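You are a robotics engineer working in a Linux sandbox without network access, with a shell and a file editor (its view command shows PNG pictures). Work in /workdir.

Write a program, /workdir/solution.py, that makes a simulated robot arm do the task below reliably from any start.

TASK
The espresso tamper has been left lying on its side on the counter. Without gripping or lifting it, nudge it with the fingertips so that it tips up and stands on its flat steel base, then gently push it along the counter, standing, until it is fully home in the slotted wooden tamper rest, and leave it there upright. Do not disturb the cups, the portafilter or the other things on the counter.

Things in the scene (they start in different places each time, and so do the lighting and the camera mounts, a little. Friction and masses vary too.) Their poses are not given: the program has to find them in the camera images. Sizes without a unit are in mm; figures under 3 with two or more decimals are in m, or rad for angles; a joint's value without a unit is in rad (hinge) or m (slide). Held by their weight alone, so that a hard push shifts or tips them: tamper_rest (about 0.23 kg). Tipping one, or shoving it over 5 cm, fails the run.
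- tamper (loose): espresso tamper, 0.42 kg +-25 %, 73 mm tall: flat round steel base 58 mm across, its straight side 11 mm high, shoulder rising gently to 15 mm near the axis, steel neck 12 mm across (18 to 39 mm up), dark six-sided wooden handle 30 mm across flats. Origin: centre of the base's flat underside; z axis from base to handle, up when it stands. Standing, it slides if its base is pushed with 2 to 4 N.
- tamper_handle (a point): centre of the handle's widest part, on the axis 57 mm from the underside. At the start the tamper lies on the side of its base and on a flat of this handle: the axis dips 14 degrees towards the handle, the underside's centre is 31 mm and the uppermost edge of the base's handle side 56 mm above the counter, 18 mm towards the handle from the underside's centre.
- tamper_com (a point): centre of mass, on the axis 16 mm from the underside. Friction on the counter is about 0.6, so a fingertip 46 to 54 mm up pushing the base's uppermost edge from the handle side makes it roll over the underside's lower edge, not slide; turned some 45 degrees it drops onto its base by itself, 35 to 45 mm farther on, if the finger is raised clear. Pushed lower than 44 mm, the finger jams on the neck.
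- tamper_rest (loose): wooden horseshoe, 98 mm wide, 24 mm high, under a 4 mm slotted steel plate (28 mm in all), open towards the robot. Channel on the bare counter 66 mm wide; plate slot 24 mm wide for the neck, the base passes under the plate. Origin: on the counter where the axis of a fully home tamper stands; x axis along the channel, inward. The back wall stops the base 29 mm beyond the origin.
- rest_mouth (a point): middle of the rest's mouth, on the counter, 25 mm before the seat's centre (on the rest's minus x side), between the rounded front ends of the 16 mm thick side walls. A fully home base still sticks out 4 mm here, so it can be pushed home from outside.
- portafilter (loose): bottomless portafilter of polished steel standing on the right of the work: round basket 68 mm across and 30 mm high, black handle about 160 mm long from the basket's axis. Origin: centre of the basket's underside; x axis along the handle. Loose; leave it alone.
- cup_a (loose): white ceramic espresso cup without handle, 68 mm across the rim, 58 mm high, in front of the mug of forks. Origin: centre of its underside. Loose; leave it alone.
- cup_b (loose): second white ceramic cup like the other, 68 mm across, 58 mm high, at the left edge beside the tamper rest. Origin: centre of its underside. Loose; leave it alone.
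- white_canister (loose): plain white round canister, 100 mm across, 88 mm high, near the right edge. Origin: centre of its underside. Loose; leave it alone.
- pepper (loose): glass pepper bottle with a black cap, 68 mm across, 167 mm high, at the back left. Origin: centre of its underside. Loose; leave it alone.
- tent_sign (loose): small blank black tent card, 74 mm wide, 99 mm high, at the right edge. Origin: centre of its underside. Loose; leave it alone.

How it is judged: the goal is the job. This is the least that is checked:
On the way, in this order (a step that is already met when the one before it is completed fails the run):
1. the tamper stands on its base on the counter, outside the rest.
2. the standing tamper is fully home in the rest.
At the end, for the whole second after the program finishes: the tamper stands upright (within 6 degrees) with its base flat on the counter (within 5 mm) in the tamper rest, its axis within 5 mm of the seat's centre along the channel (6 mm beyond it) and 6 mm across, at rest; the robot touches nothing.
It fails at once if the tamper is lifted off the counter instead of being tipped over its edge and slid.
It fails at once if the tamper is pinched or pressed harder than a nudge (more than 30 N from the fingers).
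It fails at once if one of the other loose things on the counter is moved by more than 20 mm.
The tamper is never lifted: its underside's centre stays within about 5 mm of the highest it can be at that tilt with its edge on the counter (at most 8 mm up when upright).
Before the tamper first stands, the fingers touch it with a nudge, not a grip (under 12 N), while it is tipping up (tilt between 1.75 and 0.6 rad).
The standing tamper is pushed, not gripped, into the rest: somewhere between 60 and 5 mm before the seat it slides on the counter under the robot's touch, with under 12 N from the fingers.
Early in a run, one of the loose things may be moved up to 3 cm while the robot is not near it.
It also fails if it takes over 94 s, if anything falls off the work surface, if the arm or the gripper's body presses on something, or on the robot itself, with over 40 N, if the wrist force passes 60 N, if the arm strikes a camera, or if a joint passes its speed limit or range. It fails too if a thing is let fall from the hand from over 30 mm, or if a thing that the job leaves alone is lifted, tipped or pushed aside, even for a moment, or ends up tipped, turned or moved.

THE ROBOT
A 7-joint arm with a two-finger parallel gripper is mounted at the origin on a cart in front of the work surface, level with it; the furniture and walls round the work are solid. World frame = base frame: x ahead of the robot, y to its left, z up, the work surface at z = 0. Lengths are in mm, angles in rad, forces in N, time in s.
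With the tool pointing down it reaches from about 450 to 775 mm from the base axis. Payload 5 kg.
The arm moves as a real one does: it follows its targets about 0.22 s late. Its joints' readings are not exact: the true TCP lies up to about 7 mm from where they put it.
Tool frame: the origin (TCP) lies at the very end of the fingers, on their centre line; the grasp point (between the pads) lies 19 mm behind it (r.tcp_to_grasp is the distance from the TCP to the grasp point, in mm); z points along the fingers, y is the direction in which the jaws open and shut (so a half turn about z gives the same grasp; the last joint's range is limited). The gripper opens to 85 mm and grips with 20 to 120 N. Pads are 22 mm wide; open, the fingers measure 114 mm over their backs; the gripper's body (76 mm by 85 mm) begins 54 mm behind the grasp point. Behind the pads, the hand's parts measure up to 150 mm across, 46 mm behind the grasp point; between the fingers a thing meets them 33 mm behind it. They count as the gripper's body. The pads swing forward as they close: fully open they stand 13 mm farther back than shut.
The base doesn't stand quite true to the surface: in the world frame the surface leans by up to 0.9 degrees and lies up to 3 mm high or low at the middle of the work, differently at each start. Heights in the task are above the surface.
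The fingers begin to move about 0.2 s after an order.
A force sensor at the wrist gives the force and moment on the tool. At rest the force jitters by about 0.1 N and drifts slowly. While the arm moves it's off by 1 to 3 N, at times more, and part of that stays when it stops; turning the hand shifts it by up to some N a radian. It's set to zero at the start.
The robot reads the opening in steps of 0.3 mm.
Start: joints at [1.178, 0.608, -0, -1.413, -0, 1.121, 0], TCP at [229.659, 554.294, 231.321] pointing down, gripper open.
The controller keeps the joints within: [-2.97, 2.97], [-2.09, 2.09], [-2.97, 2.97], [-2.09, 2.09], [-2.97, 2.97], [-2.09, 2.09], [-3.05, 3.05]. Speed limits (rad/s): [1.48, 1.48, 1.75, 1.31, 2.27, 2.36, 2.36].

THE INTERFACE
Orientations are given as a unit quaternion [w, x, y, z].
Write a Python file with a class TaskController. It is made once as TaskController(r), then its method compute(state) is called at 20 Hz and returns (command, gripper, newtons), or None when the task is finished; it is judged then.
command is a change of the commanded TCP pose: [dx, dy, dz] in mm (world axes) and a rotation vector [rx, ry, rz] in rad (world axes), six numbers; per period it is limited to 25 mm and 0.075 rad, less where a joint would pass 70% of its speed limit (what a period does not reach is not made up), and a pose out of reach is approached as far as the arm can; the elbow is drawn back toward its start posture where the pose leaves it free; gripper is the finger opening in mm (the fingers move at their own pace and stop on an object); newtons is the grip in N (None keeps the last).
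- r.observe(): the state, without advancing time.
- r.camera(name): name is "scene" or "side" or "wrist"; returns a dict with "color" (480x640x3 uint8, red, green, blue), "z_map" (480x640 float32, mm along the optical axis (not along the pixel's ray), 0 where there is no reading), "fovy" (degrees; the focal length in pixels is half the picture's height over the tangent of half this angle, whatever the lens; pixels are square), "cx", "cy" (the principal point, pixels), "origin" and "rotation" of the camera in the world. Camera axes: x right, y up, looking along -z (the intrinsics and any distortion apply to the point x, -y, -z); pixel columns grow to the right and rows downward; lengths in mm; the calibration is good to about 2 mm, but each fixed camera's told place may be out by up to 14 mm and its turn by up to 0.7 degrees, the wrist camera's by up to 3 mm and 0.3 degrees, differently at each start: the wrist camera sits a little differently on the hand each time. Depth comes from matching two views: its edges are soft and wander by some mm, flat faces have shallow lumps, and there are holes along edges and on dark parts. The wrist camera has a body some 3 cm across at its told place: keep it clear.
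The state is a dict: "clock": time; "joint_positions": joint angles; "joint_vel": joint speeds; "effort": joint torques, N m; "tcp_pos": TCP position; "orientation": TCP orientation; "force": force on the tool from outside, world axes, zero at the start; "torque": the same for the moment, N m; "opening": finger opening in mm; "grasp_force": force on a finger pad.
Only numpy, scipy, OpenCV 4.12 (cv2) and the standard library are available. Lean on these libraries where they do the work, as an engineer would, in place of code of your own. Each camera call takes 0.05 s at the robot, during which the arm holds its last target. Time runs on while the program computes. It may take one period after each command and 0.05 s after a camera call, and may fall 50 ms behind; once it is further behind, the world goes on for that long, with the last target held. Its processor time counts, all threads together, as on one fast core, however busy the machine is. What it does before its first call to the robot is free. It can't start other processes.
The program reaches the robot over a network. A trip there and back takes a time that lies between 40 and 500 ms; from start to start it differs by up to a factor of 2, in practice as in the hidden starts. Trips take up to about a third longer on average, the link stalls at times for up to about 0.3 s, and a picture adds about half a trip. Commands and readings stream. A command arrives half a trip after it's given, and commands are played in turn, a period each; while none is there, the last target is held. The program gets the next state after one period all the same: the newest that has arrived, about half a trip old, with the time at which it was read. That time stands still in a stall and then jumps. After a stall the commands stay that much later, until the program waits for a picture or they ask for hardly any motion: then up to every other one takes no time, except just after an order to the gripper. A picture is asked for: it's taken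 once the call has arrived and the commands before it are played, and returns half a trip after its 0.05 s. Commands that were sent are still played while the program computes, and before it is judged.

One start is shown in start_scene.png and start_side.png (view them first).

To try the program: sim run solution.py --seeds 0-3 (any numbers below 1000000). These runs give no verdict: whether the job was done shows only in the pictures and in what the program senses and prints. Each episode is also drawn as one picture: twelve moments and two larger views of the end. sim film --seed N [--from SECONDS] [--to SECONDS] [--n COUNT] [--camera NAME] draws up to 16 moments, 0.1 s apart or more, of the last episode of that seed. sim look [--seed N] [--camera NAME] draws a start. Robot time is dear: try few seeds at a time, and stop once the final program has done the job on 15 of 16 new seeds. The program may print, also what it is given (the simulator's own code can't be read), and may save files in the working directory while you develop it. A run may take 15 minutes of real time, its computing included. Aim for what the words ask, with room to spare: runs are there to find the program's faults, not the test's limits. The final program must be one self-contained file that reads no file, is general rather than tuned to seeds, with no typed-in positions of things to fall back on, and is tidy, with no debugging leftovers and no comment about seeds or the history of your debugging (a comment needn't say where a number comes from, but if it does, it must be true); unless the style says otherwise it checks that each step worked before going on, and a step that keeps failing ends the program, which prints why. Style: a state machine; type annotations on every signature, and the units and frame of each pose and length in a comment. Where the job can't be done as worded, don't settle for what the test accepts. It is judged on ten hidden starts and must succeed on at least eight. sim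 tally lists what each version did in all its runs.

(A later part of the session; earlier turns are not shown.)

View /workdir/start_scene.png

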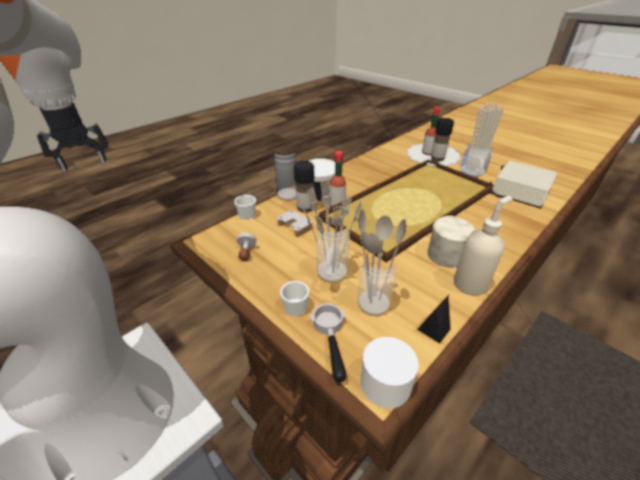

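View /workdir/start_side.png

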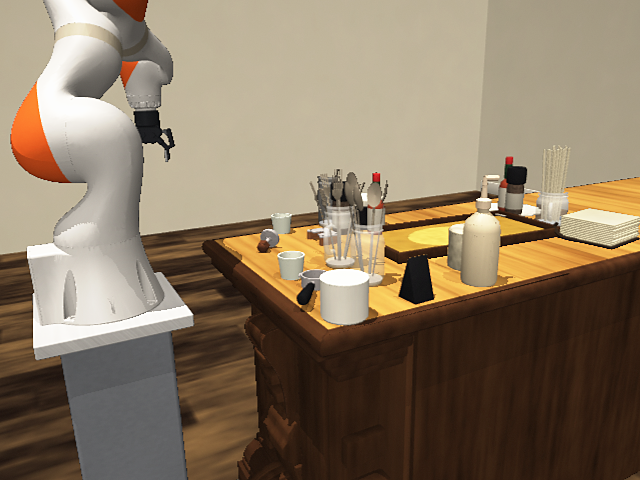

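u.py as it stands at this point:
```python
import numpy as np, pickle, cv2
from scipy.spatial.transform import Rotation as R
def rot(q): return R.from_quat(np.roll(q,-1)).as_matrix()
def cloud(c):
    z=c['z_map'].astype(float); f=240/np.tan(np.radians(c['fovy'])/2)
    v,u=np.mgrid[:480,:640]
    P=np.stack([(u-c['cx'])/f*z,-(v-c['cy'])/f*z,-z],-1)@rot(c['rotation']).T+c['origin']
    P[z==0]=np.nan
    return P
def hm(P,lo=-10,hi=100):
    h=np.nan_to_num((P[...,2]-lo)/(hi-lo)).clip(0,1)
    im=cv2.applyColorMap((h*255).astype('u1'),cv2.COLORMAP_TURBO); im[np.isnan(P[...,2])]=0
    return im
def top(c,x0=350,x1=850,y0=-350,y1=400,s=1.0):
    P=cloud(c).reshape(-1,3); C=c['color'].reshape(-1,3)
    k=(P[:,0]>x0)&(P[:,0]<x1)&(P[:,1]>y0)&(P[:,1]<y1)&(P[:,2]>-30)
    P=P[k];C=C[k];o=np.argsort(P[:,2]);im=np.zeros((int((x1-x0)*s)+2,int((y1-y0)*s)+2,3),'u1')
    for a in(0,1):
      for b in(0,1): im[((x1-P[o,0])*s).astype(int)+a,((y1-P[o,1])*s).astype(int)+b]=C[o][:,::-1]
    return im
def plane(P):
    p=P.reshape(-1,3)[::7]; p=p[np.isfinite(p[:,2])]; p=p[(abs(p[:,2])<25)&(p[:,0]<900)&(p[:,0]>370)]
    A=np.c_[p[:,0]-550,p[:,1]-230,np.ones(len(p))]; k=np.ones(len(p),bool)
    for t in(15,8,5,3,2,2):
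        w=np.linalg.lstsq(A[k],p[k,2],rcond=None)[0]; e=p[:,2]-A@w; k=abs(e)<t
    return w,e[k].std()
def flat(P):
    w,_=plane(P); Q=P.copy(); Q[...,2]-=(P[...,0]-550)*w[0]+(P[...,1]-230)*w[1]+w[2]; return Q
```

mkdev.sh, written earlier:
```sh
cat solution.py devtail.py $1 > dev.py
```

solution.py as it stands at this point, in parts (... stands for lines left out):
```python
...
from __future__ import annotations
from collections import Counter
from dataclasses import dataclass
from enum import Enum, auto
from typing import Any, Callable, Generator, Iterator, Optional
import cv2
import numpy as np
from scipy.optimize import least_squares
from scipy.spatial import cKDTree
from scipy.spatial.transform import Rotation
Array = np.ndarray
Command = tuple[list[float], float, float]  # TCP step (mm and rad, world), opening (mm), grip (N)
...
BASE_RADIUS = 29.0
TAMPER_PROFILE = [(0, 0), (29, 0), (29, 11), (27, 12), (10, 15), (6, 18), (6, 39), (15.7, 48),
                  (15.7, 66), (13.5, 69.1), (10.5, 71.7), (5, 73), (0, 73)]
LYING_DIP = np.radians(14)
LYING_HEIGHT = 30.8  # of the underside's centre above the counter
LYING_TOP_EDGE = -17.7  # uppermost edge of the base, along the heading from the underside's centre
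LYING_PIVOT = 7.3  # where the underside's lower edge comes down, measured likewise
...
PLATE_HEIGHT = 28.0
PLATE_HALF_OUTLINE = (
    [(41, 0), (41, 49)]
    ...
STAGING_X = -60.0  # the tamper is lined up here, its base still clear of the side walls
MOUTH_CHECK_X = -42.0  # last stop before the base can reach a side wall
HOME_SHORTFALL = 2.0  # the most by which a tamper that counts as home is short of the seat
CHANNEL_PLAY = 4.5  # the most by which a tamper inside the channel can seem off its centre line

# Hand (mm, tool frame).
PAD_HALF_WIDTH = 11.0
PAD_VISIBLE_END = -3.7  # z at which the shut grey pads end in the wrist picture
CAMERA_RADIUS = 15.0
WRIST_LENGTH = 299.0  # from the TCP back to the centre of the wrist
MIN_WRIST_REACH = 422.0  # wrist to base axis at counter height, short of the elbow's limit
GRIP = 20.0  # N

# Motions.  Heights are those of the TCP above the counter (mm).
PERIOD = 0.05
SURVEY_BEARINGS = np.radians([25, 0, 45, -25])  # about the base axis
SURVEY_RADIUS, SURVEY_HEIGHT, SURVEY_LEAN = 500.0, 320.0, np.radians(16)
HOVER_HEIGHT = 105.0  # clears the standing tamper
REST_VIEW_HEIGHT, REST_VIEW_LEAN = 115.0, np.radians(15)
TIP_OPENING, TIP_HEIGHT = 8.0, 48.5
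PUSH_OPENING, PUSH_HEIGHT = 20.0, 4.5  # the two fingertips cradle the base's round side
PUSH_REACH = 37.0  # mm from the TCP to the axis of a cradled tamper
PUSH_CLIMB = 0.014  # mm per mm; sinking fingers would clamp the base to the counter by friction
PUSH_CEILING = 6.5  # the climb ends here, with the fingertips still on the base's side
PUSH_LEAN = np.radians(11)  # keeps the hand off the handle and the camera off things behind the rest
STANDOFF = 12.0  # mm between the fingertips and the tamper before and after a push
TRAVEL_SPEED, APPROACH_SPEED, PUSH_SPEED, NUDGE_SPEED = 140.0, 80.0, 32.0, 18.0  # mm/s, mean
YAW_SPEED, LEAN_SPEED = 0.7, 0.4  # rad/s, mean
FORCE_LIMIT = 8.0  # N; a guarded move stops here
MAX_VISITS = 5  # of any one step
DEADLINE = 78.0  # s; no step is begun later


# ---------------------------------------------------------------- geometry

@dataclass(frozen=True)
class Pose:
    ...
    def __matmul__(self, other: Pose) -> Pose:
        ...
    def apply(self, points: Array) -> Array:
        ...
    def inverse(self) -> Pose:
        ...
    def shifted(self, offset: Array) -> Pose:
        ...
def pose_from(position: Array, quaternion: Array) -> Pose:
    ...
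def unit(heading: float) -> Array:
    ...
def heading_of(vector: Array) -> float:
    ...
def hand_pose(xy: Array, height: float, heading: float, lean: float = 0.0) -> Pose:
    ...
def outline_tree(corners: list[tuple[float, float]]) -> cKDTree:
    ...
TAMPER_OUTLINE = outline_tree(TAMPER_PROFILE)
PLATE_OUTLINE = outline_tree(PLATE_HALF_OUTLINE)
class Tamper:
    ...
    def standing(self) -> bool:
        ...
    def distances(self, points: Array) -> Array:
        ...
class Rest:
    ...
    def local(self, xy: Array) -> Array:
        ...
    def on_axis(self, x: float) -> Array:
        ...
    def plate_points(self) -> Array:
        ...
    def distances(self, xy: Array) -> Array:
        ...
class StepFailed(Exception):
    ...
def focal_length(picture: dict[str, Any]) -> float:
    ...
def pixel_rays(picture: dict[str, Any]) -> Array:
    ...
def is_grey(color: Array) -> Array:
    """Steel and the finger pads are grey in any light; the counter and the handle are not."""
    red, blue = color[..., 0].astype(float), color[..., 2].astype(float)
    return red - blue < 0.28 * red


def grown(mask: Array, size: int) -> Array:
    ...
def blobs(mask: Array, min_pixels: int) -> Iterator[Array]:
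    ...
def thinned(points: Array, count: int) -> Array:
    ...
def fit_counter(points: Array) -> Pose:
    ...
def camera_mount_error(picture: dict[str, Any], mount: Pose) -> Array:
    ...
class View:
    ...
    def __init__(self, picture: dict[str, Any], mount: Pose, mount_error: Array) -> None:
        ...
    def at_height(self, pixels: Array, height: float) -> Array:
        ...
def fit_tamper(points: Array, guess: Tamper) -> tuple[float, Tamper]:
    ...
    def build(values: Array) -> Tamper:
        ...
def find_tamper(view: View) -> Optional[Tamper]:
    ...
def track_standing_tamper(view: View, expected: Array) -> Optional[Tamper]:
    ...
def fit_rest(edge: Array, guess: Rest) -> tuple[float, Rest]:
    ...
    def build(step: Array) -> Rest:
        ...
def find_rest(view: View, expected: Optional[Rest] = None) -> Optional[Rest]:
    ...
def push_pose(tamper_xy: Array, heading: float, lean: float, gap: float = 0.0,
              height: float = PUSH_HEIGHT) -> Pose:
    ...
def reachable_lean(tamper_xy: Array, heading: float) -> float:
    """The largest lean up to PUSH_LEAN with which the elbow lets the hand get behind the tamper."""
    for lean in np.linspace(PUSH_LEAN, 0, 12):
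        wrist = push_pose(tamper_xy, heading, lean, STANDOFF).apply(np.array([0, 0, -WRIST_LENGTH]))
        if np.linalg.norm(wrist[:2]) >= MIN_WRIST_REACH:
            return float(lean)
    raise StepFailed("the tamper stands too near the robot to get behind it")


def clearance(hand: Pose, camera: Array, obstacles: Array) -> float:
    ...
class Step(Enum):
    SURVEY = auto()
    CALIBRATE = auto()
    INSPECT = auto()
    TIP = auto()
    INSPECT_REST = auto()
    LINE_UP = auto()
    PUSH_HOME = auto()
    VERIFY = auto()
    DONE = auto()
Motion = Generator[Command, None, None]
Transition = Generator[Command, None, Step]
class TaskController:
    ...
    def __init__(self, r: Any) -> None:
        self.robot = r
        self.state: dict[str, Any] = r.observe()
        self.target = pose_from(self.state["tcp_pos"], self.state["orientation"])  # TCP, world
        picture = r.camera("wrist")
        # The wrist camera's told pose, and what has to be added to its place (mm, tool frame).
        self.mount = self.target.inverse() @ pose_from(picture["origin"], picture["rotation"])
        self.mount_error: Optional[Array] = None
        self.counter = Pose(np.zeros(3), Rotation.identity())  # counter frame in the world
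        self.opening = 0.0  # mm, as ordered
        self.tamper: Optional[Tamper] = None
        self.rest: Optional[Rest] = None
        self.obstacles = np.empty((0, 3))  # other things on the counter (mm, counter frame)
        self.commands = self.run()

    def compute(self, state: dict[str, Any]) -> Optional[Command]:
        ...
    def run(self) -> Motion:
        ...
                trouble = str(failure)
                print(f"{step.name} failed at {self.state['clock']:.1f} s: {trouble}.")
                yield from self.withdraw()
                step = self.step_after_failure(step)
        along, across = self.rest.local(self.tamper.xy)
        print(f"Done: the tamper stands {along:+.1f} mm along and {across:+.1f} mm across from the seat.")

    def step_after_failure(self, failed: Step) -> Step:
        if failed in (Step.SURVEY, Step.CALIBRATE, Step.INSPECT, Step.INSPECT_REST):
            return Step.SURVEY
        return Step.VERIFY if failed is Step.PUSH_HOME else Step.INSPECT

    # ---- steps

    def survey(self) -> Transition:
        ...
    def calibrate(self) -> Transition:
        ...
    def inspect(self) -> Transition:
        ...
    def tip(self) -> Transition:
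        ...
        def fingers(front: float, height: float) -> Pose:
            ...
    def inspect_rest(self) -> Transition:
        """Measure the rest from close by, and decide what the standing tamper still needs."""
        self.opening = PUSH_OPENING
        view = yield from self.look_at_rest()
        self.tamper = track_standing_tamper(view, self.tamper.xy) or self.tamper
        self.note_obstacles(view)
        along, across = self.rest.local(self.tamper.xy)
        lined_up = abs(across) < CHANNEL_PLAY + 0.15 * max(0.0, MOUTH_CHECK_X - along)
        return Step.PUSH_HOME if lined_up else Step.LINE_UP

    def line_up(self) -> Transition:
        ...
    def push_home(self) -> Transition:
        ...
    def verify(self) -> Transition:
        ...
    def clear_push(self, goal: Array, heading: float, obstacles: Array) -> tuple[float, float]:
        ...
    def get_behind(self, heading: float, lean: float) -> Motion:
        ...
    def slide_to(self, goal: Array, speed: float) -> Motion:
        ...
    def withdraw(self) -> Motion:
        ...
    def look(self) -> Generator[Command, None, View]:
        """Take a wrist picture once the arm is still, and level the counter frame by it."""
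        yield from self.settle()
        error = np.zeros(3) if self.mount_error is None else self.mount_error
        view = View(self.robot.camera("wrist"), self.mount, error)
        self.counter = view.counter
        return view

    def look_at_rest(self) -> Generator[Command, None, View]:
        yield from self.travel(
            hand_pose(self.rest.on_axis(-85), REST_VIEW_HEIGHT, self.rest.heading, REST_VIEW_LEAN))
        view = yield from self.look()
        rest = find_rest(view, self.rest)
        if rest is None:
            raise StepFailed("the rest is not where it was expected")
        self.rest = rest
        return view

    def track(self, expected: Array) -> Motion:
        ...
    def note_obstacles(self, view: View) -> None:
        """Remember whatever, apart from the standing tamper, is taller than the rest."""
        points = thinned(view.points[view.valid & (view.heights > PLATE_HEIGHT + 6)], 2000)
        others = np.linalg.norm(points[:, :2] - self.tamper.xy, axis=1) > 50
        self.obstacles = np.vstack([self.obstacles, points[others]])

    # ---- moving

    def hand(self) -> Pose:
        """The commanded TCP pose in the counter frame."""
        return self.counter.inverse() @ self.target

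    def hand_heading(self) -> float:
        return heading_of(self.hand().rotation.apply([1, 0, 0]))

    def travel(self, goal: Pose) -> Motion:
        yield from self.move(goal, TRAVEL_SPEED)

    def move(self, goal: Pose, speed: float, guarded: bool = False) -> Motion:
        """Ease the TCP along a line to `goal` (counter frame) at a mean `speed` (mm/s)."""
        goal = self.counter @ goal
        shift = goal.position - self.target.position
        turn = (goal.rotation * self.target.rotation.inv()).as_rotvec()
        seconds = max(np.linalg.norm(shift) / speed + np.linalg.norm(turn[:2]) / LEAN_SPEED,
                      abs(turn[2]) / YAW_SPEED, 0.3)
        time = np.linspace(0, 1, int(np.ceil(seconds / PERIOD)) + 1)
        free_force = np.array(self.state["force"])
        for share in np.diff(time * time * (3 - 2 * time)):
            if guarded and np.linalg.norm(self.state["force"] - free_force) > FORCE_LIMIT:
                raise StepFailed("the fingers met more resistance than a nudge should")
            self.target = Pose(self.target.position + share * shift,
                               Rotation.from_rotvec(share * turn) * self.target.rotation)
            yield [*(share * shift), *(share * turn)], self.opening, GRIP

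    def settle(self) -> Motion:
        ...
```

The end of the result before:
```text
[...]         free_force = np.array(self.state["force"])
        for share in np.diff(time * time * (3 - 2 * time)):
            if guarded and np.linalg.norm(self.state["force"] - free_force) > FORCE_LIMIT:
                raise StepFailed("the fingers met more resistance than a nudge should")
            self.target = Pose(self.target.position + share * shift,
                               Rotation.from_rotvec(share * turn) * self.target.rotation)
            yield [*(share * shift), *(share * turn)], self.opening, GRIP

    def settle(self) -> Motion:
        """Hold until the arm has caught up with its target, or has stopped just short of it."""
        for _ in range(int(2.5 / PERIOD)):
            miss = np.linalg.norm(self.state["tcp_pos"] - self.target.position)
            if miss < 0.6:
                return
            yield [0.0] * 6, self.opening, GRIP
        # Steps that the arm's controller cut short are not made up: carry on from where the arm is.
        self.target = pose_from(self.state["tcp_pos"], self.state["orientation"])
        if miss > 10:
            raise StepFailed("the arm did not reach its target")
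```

```bash
cd /workdir; python3 - <<'E'
s=open('solution.py').read()
def rep(a,b):
    global s
    assert s.count(a)==1,a
    s=s.replace(a,b)
rep("MIN_WRIST_REACH = 422.0","MIN_WRIST_REACH = 432.0")
rep("FORCE_LIMIT = 8.0","FORCE_LIMIT = 9.0")
rep("DEADLINE = 78.0","DEADLINE = 75.0")
rep("        return Step.PUSH_HOME if lined_up else","        can_lean = reachable_lean(self.tamper.xy, self.rest.heading) == PUSH_LEAN\n        return Step.PUSH_HOME if lined_up and can_lean else")
rep('''get behind the tamper."""
    for lean in np.linspace(PUSH_LEAN, 0, 12):''','''get behind the tamper."""
    for lean in np.linspace(PUSH_LEAN, 0, 12):''')
rep('''            return float(lean)
    raise StepFailed("the tamper stands too near the robot to get behind it")''','''            break
    return float(lean)''')
rep("Steel and the finger pads are grey in any light; the counter and the handle are not.","Steel and the finger pads are grey, lit or shaded; the counter and the handle are not.")
rep("""    def hand(self) -> Pose:""","""    def hand(self) -> Pose:""")
rep('''    def look_at_rest(self) -> Generator[Command, None, View]:
''','''    def look_at_rest(self) -> Generator[Command, None, View]:
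        """Measure the rest from above its mouth, with the counter in front of it in view."""
''')
rep('''    def travel(self, goal: Pose) -> Motion:
''','''    def travel(self, goal: Pose) -> Motion:
        """Move through free space to `goal` (TCP, counter frame)."""
''')
rep('''    def step_after_failure(self, failed: Step) -> Step:
''','''    def step_after_failure(self, failed: Step) -> Step:
        """A failed look starts the search again; a failed motion is followed by a fresh look."""
''')
rep("                self.target = Pose","                self.target = Pose") if 0 else None
rep('''        self.tamper: Optional''','''        self.tamper: Optional''')
open('solution.py','w').write(s)
E
cat > mv.py <<'E'
_U=TaskController
class TaskController(_U):
    def tip(s):
        s.first=s.rec.r.camera('side')
        return (yield from super().tip())
    def verify(s):
        o=yield from super().verify()
        pickle.dump((s.first,s.rec.r.camera('side')),open(f'data/s_{s.tag}.pkl','wb'));return o
E
sh mkdev.sh mv.py; sim run dev.py --seeds 6-9 | grep -v -e 'inspect' -e survey; python3 -c "
from u import *
import glob
ims=[]
for f in glob.glob('data/s_*'):
  a,b=[x['color'][140:340,190:480,::-1] for x in pickle.load(open(f,'rb'))]
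  ims.append(cv2.resize(np.hstack([a,b,cv2.convertScaleAbs(cv2.absdiff(a,b),alpha=3)]),None,fx=2,fy=2))
cv2.imwrite('v.png',np.vstack(ims))"
```

View /workdir/v.png

```text
seed 6: ran (44.97 s, 0.09 s of it while the program computed)
  peaks (forces smoothed over 0.04 s; joint_speed as a share of its limit): {'wrist_N': 3.77, 'joint_speed': 0.51}
  printed:
    TAG 8636
    tip 10.1-17.6 Fmax 4.6 pad 1.1 q4 -1.90 T [519.6 211.1] None R [630.5 250. ] -6.8 loc [-105.5  -51.7] 
       push 44 hand 44 lean 11 gap 28.3
       track [ 0.6 -1.7] loc [-104.4  -57. ] R [630.  251.3] -6.7 h 17.3 F [ 0.2 -0.2  0.1]
       track [-0.6 -0.3] loc [-60.5  -0.4] R [630.  251.3] -6.7 h 5.7 F [-1.3 -1.2 -1.3]
    line_up 20.8-30.1 Fmax 3.8 pad 1.5 q4 -1.94 T [569.9 258. ] None R [630.  251.3] -6.7 loc [-60.5  -0.4] 
       push -7 hand -7 lean 11 gap 41.4
       track [-0.2 -0.7] loc [-61.3   1. ] R [629.9 251.4] -6.7 h 18.0 F [ 0.7 -0.2 -0.3]
       track [-0.5 -0.5] loc [-42.    0.4] R [629.3 250.3] -6.9 h 4.8 F [-2.3 -0.1 -1.2]
       track [ 0.1 -0.1] loc [-0.2  0.3] R [629.5 249.8] -6.7 h 5.5 F [-1.9 -0.2 -1. ]
    push_home 31.9-42.1 Fmax 3.7 pad 1.7 q4 -1.72 T [629.4 250.2] None R [629.5 249.8] -6.7 loc [-0.2  0.3] 
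    verify 42.1-43.1 Fmax 2.3 pad 0.0 q4 -1.70 T [629.8 251.3] None R [630.  251.3] -6.6 loc [-0.3  0. ] 
    Done: the tamper stands -0.3 mm along and +0.0 mm across from the seat.
seed 7: ran (46.38 s, 0.07 s of it while the program computed)
  peaks (forces smoothed over 0.04 s; joint_speed as a share of its limit): {'wrist_N': 2.95, 'joint_speed': 0.46}
  printed:
    TAG 61405
    tip 10.1-17.6 Fmax 3.7 pad 1.7 q4 -1.84 T [504.9 186.1] None R [666.3 233.7] -9.6 loc [-151.3  -73.8] 
       push 29 hand 29 lean 11 gap 33.4
       track [-0.4 -1. ] loc [-151.2  -75.8] R [666.4 233.5] -9.9 h 17.5 F [-0.3 -0.3 -0.2]
       track [-0.5 -0.2] loc [-60.5  -0.2] R [666.4 233.5] -9.9 h 6.4 F [-1.9 -1.2 -0. ]
    line_up 21.0-31.3 Fmax 3.2 pad 1.3 q4 -2.05 T [606.8 243.7] None R [666.4 233.5] -9.9 loc [-60.5  -0.2] 
       push -10 hand -10 lean 11 gap 52.8
       track [-0.1 -0.4] loc [-61.    0.7] R [666.3 233.6] -10.0 h 18.0 F [-0.4 -0.5  0.1]
       track [-0.5  0.5] loc [-42.1   1. ] R [665.7 233. ] -10.1 h 4.7 F [-2.2 -0.2 -0.8]
       track [-0.1 -0.2] loc [-0.7  0.3] R [666.3 232.3] -9.8 h 5.3 F [-1.9  0.  -1.1]
       track [0.1 0.3] loc [0.  0.3] R [666.3 232.3] -9.8 h 5.3 F [-1.7 -0.1 -1.3]
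    push_home 32.7-43.3 Fmax 3.2 pad 1.1 q4 -1.64 T [666.4 232.6] None R [666.3 232.3] -9.8 loc [0.  0.3] 
    verify 43.3-44.6 Fmax 2.2 pad 0.0 q4 -1.63 T [666.5 233.6] None R [666.4 233.5] -10.0 loc [0.1 0.1] 
    Done: the tamper stands +0.1 mm along and +0.1 mm across from the seat.
seed 8: ran (42.08 s, 0.16 s of it while the program computed)
  peaks (forces smoothed over 0.04 s; joint_speed as a share of its limit): {'wrist_N': 3.38, 'joint_speed': 0.44}
  printed:
    TAG 75044
    tip 10.2-17.6 Fmax 5.3 pad 1.4 q4 -1.75 T [551.3 222.6] None R [635.1 252.5] 8.1 loc [-87.2 -17.9] 
       push 35 hand 35 lean 11 gap 42.5
       track [ 0.4 -1.3] loc [-87.4 -15. ] R [635.6 252.5] 8.1 h 18.0 F [-0.1  0.4 -0. ]
       track [-0.1 -0.6] loc [-60.2  -0.6] R [635.6 252.5] 8.1 h 5.1 F [-1.7 -0.8 -1.3]
    line_up 20.5-27.9 Fmax 3.5 pad 1.4 q4 -1.86 T [576.1 243.5] None R [635.6 252.5] 8.1 loc [-60.2  -0.6] 
       push 8 hand 8 lean 11 gap 34.6
       track [-0.3 -0. ] loc [-60.2   0. ] R [635.6 252.5] 8.0 h 18.1 F [-0.2  0.3 -0.2]
       track [-0.5 -0.5] loc [-41.8  -0.1] R [634.9 252.1] 7.9 h 4.9 F [-2.1  0.2 -0.7]
       track [-0.   0.1] loc [-0.3  0.1] R [635.2 252.1] 8.0 h 5.7 F [-2.   0.3 -1.6]
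    push_home 29.1-39.2 Fmax 3.6 pad 1.4 q4 -1.76 T [634.8 252.1] None R [635.2 252.1] 8.0 loc [-0.3  0.1] 
    verify 39.2-40.2 Fmax 2.3 pad 0.0 q4 -1.74 T [635.6 252.4] None R [635.7 252.5] 8.2 loc [-0.2 -0.2] 
    Done: the tamper stands -0.2 mm along and -0.2 mm across from the seat.
seed 9: ran (48.83 s, 0.1 s of it while the program computed)
  peaks (forces smoothed over 0.04 s; joint_speed as a share of its limit): {'wrist_N': 3.12, 'joint_speed': 0.53}
  printed:
    TAG 79975
    tip 10.7-18.0 Fmax 4.0 pad 4.9 q4 -1.76 T [504.3 329.9] None R [652.5 196.5] 7.7 loc [-129.  152.] 
       push -58 hand -58 lean 11 gap 24.9
       track [-3.2  2.3] loc [-130.1  153.1] R [651.9 196.6] 7.9 h 19.4 F [-0.7 -0.2 -0.1]
       track [-1.2  1.1] loc [-59.3   1. ] R [650.2 196.4] 7.6 h 6.7 F [-2.   1.9 -0.3]
    line_up 21.4-33.8 Fmax 3.8 pad 1.2 q4 -1.76 T [591.3 189.5] None R [650.2 196.4] 7.6 loc [-59.3   1. ] 
       push 8 hand 8 lean 11 gap 92.2
       track [-0.5 -0.6] loc [-60.3  -0.4] R [651.8 196.7] 7.7 h 18.8 F [-0.3 -0.5 -0.2]
       track [-1.5 -0.5] loc [-42.3   0. ] R [650.7 195.9] 7.3 h 5.1 F [-2.4 -0.8 -1.2]
       track [0.1 0. ] loc [-0.4  0.5] R [651.3 195.5] 7.8 h 6.0 F [-2.4 -0.7 -1.6]
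    push_home 35.8-46.0 Fmax 3.7 pad 1.4 q4 -1.78 T [650.8 195.9] None R [651.3 195.5] 7.8 loc [-0.4  0.5] 
    verify 46.0-47.0 Fmax 2.5 pad 0.0 q4 -1.76 T [652.2 196.4] None R [651.9 196.1] 7.7 loc [0.4 0.2] 
    Done: the tamper stands +0.4 mm along and +0.2 mm across from the seat.
seed 6 drawn, picture: /workdir/pics/film_28_6.png
seed 7 drawn, picture: /workdir/pics/film_28_7.png
seed 8 drawn, picture: /workdir/pics/film_28_8.png
seed 9 drawn, picture: /workdir/pics/film_28_9.png
4 run
```

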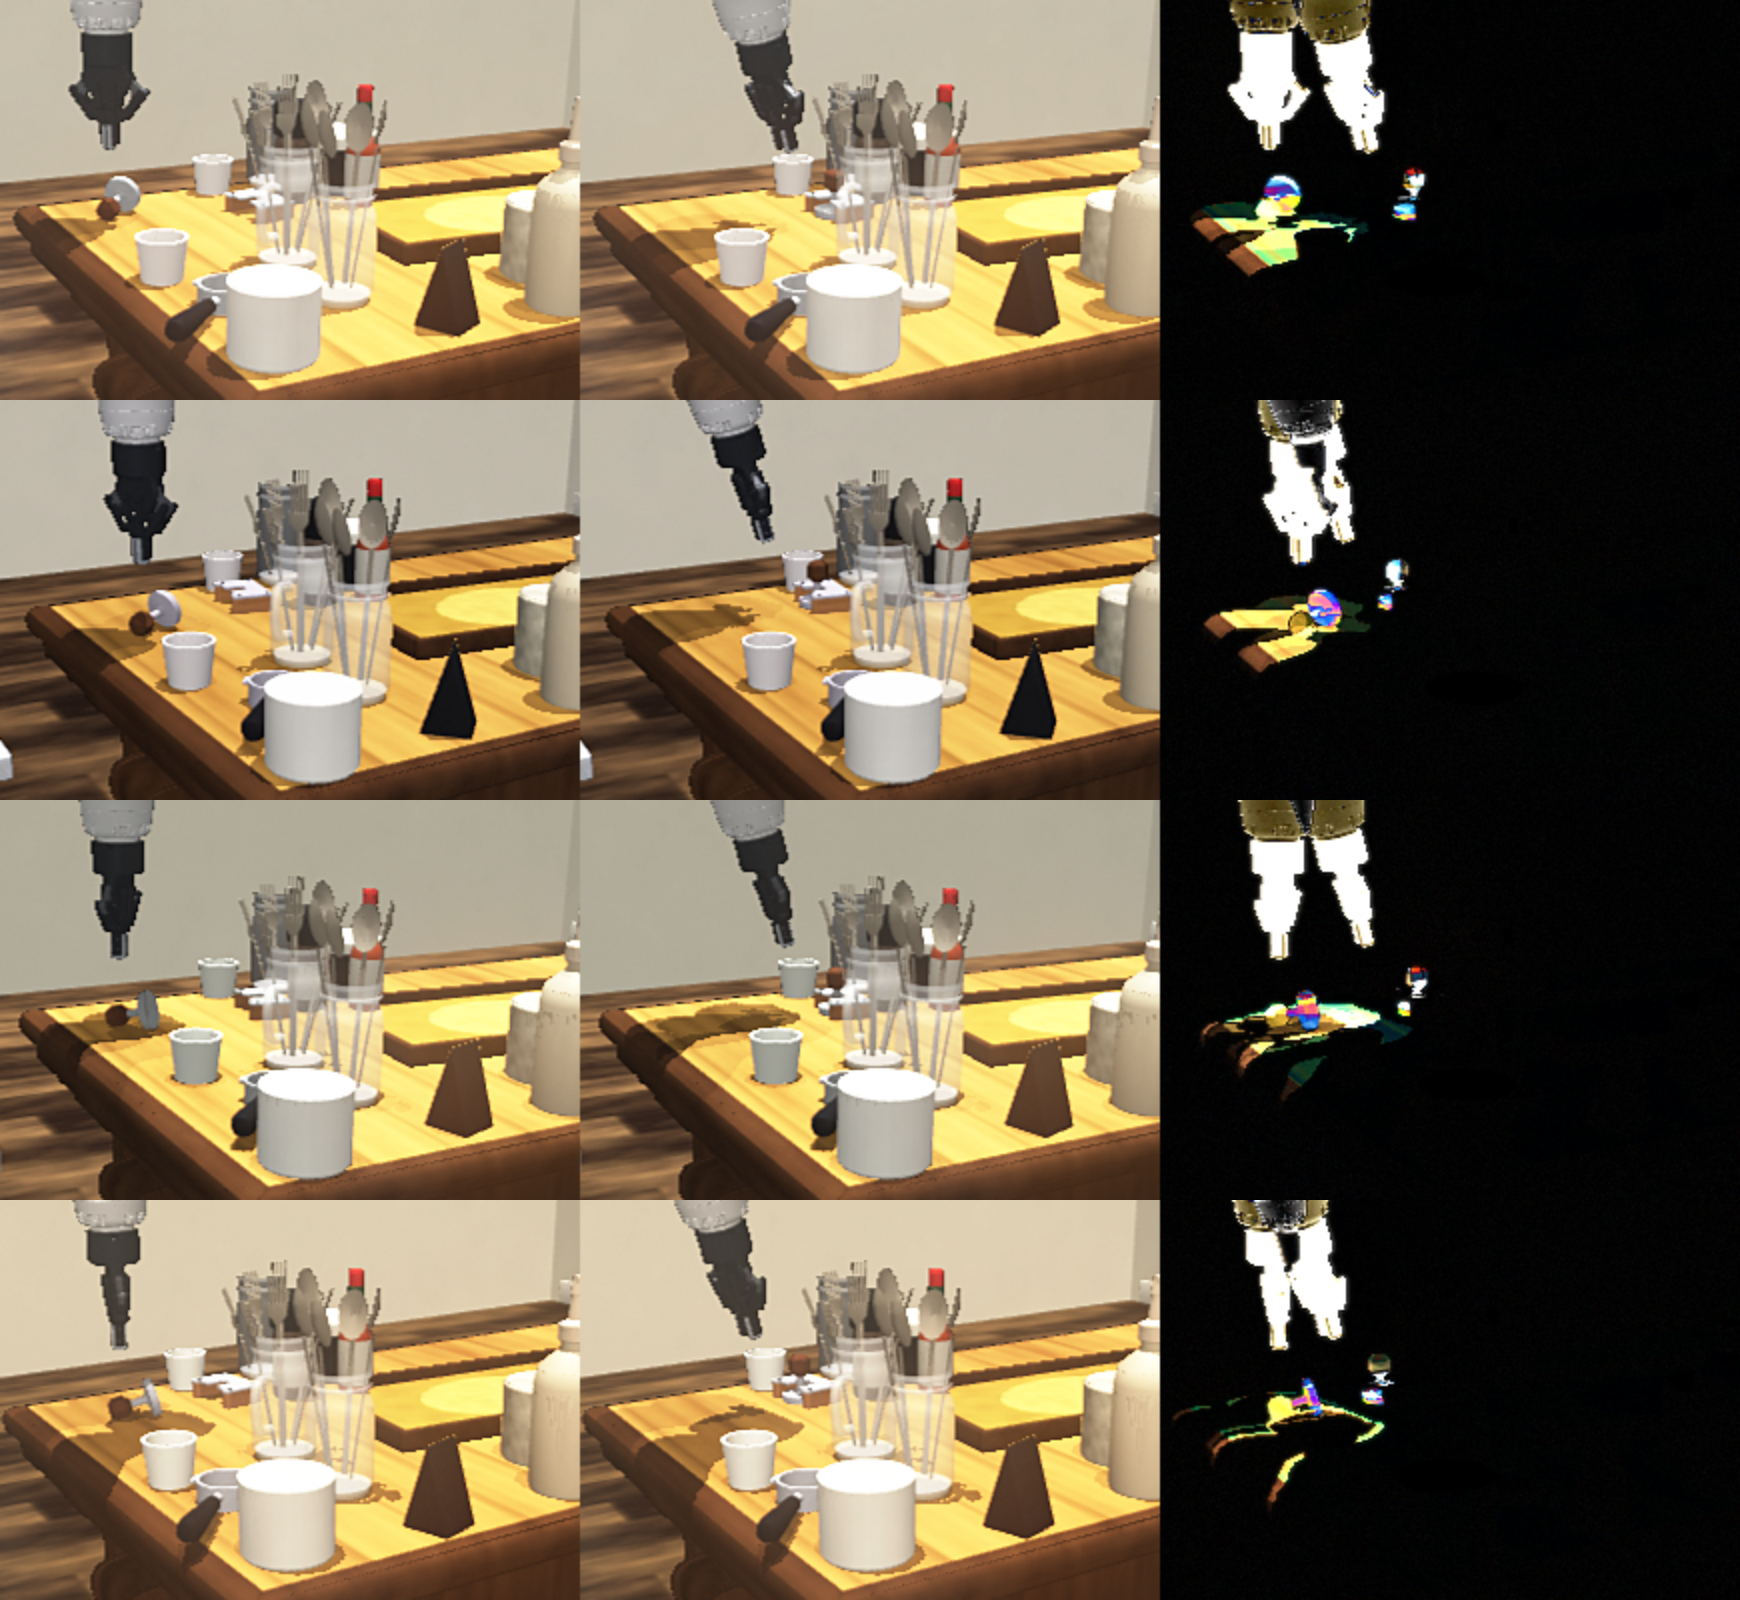

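```bash
cd /workdir; python3 - <<'E'
import ast
t=ast.parse(open('solution.py').read())
for n in ast.walk(t):
    if isinstance(n,ast.FunctionDef) and (n.returns is None or any(a.annotation is None and a.arg!='self' for a in n.args.args)): print('unannotated',n.name)
src=open('solution.py').read()
import re
for w in set(re.findall(r'\b[A-Z][A-Z_]{3,}\b',src))|set(re.findall(r'def (\w+)',src)):
    if len(re.findall(r'\b'+w+r'\b',src))<2: print('unused',w)
E
sim run solution.py --seeds 100-107 | grep -v -e printed -e drawn
```

```text
unused compute
unused __matmul__
unused MORPH_GRADIENT
unused CC_STAT_AREA
unused INTER_LINEAR
seed 100: ran (42.02 s, 0.13 s of it while the program computed)
  peaks (forces smoothed over 0.04 s; joint_speed as a share of its limit): {'wrist_N': 2.45, 'joint_speed': 0.44}
    Done: the tamper stands +0.5 mm along and +0.2 mm across from the seat.
seed 101: ran (46.25 s, 0.22 s of it while the program computed)
  peaks (forces smoothed over 0.04 s; joint_speed as a share of its limit): {'wrist_N': 3.44, 'joint_speed': 0.38}
    Done: the tamper stands -0.1 mm along and +0.5 mm across from the seat.
seed 102: ran (45.2 s, 0.15 s of it while the program computed)
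  peaks (forces smoothed over 0.04 s; joint_speed as a share of its limit): {'wrist_N': 3.8, 'joint_speed': 0.44}
    Done: the tamper stands +0.1 mm along and +0.3 mm across from the seat.
seed 103: ran (38.11 s, 0.13 s of it while the program computed)
  peaks (forces smoothed over 0.04 s; joint_speed as a share of its limit): {'wrist_N': 2.4, 'joint_speed': 0.34}
    Done: the tamper stands -0.1 mm along and -0.4 mm across from the seat.
seed 104: ran (43.96 s, 0.22 s of it while the program computed)
  peaks (forces smoothed over 0.04 s; joint_speed as a share of its limit): {'wrist_N': 3.81, 'joint_speed': 0.31}
    Done: the tamper stands -0.8 mm along and +0.2 mm across from the seat.
seed 105: ran (50.67 s, 0.11 s of it while the program computed)
  peaks (forces smoothed over 0.04 s; joint_speed as a share of its limit): {'wrist_N': 2.8, 'joint_speed': 0.54}
    Done: the tamper stands +0.3 mm along and +0.7 mm across from the seat.
seed 106: ran (45.15 s, 0.23 s of it while the program computed)
  peaks (forces smoothed over 0.04 s; joint_speed as a share of its limit): {'wrist_N': 3.27, 'joint_speed': 0.34}
    Done: the tamper stands +0.3 mm along and +0.1 mm across from the seat.
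seed 107: ran (37.27 s, 0.13 s of it while the program computed)
  peaks (forces smoothed over 0.04 s; joint_speed as a share of its limit): {'wrist_N': 2.95, 'joint_speed': 0.33}
    Done: the tamper stands -0.1 mm along and +0.3 mm across from the seat.
8 run
```

```bash
cd /workdir; sim run solution.py --seeds 108-115 | grep -v -e printed -e drawn; sim tally | tail -15; python3 -c "
import cv2,glob,numpy as np
ims=[]
for s in range(100,116):
  im=cv2.imread(glob.glob(f'pics/film_*_{s}.png')[0]);e=im[675:];e=np.hstack([e[:330,130:480],e[130:295,730:905].repeat(2,0).repeat(2,1)]);e=cv2.resize(e,(490,231));cv2.putText(e,str(s),(3,20),0,.7,(255,255,0),2);ims.append(e)
cv2.imwrite('v.png',np.vstack([np.hstack(ims[i:i+4]) for i in range(0,16,4)]))"
```

View /workdir/v.png

```text
seed 108: ran (46.59 s, 0.25 s of it while the program computed)
  peaks (forces smoothed over 0.04 s; joint_speed as a share of its limit): {'wrist_N': 4.06, 'joint_speed': 0.33}
    Done: the tamper stands -0.1 mm along and +0.1 mm across from the seat.
seed 109: ran (46.54 s, 0.13 s of it while the program computed)
  peaks (forces smoothed over 0.04 s; joint_speed as a share of its limit): {'wrist_N': 4.04, 'joint_speed': 0.44}
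    Done: the tamper stands +0.1 mm along and +0.0 mm across from the seat.
seed 110: ran (46.78 s, 0.25 s of it while the program computed)
  peaks (forces smoothed over 0.04 s; joint_speed as a share of its limit): {'wrist_N': 4.14, 'joint_speed': 0.47}
    Done: the tamper stands -0.2 mm along and +0.7 mm across from the seat.
seed 111: ran (44.03 s, 0.2 s of it while the program computed)
  peaks (forces smoothed over 0.04 s; joint_speed as a share of its limit): {'wrist_N': 2.7, 'joint_speed': 0.45}
    Done: the tamper stands -0.7 mm along and +0.5 mm across from the seat.
seed 112: ran (47.92 s, 0.17 s of it while the program computed)
  peaks (forces smoothed over 0.04 s; joint_speed as a share of its limit): {'wrist_N': 3.13, 'joint_speed': 0.44}
    Done: the tamper stands +0.7 mm along and -0.0 mm across from the seat.
seed 113: ran (46.32 s)
  peaks (forces smoothed over 0.04 s; joint_speed as a share of its limit): {'wrist_N': 3.86, 'joint_speed': 0.48}
    Done: the tamper stands -0.2 mm along and +0.2 mm across from the seat.
seed 114: ran (45.65 s, 0.15 s of it while the program computed)
  peaks (forces smoothed over 0.04 s; joint_speed as a share of its limit): {'wrist_N': 2.89, 'joint_speed': 0.47}
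    Done: the tamper stands -0.1 mm along and +0.2 mm across from the seat.
seed 115: ran (44.57 s, 0.15 s of it while the program computed)
  peaks (forces smoothed over 0.04 s; joint_speed as a share of its limit): {'wrist_N': 2.9, 'joint_speed': 0.34}
    Done: the tamper stands -0.7 mm along and -0.2 mm across from the seat.
8 run
version 1, probe.py: 1 runs, on seeds 0; peak wrist force 0 N, highest fall 0 mm, largest shift of a thing to be left alone 0 mm
version 2, probe.py: 4 runs, on seeds 0-3; peak wrist force 1 N, highest fall 0 mm, largest shift of a thing to be left alone 0 mm
version 3, probe.py: 9 runs, on seeds 1-9; peak wrist force 2 N, highest fall 0 mm, largest shift of a thing to be left alone 0 mm
version 4, dev.py: 2 runs, on seeds 0-1; peak wrist force 12 N, highest fall 0 mm, largest shift of a thing to be left alone 0 mm
version 5, dev.py: 2 runs, on seeds 0-1; peak wrist force 6 N, highest fall 2 mm, largest shift of a thing to be left alone 0 mm
version 6, dev.py: 4 runs, on seeds 0-3; peak wrist force 4 N, highest fall 2 mm, largest shift of a thing to be left alone 0 mm
version 7, dev.py: 2 runs, on seeds 4-5; peak wrist force 4 N, highest fall 2 mm, largest shift of a thing to be left alone 0 mm
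version 8, dev.py: 4 runs, on seeds 6-9; peak wrist force 4 N, highest fall 2 mm, largest shift of a thing to be left alone 0 mm
version 9, solution.py as it stands: 16 runs, on seeds 100-115; peak wrist force 4 N, highest fall 2 mm, largest shift of a thing to be left alone 0 mm
```

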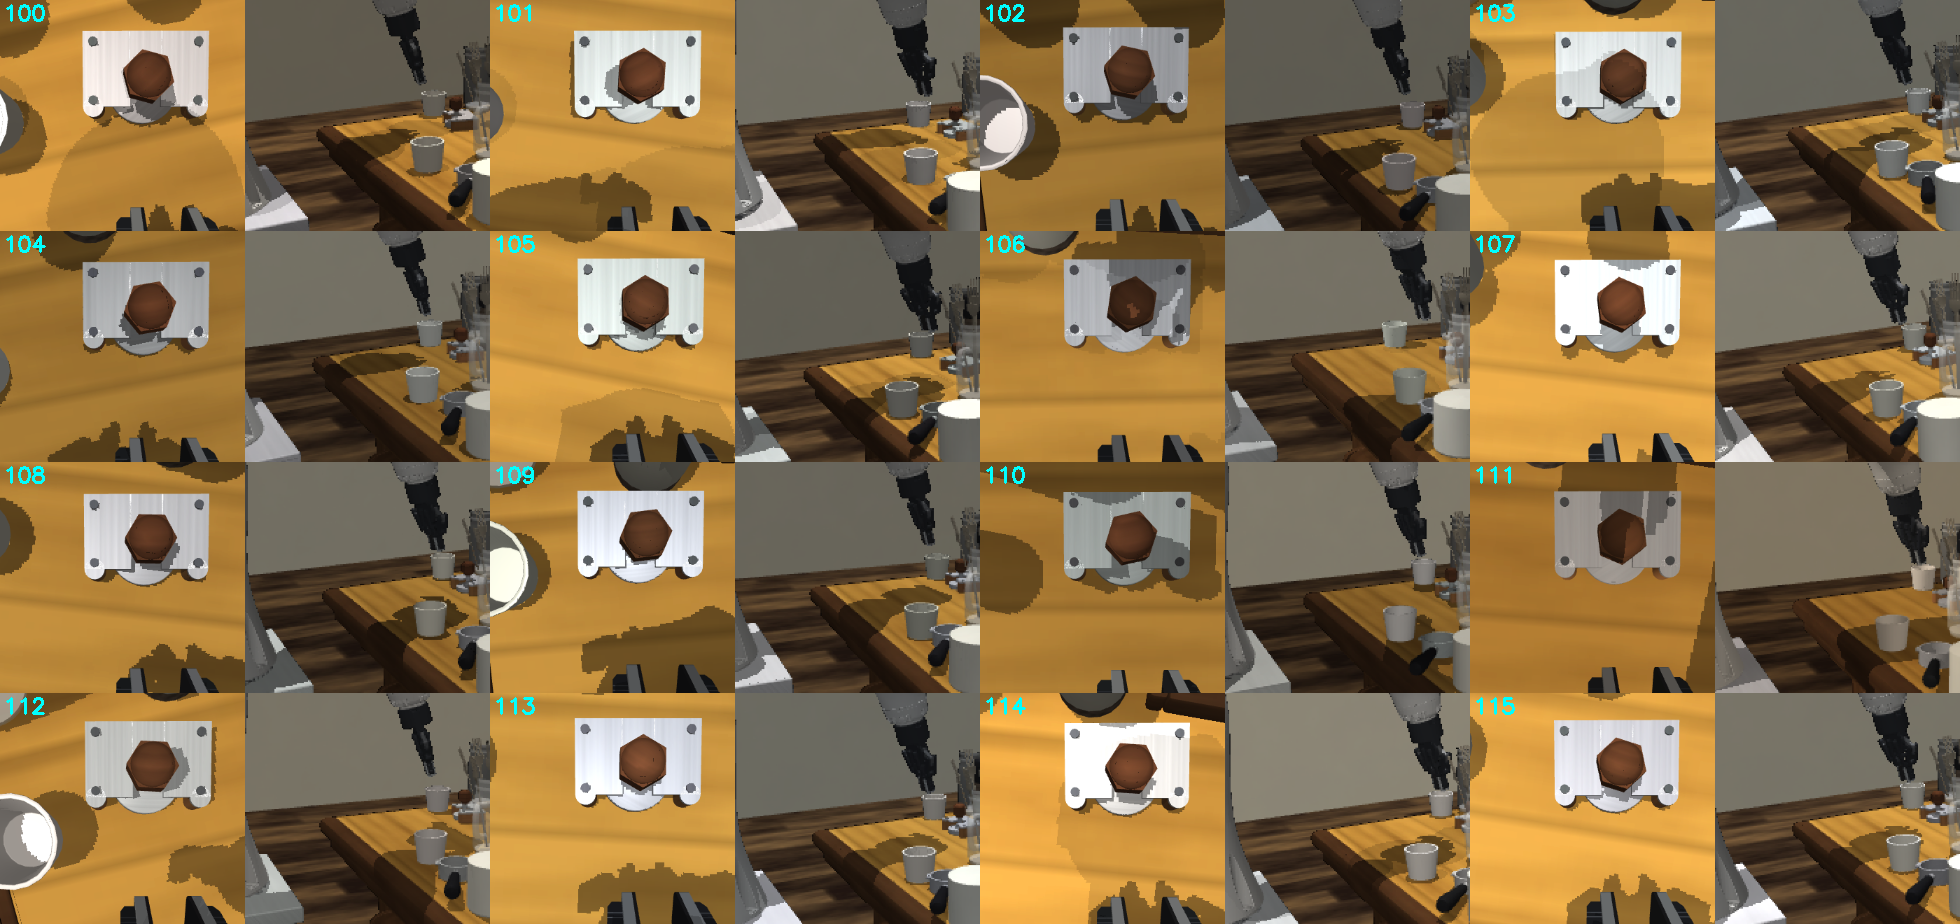

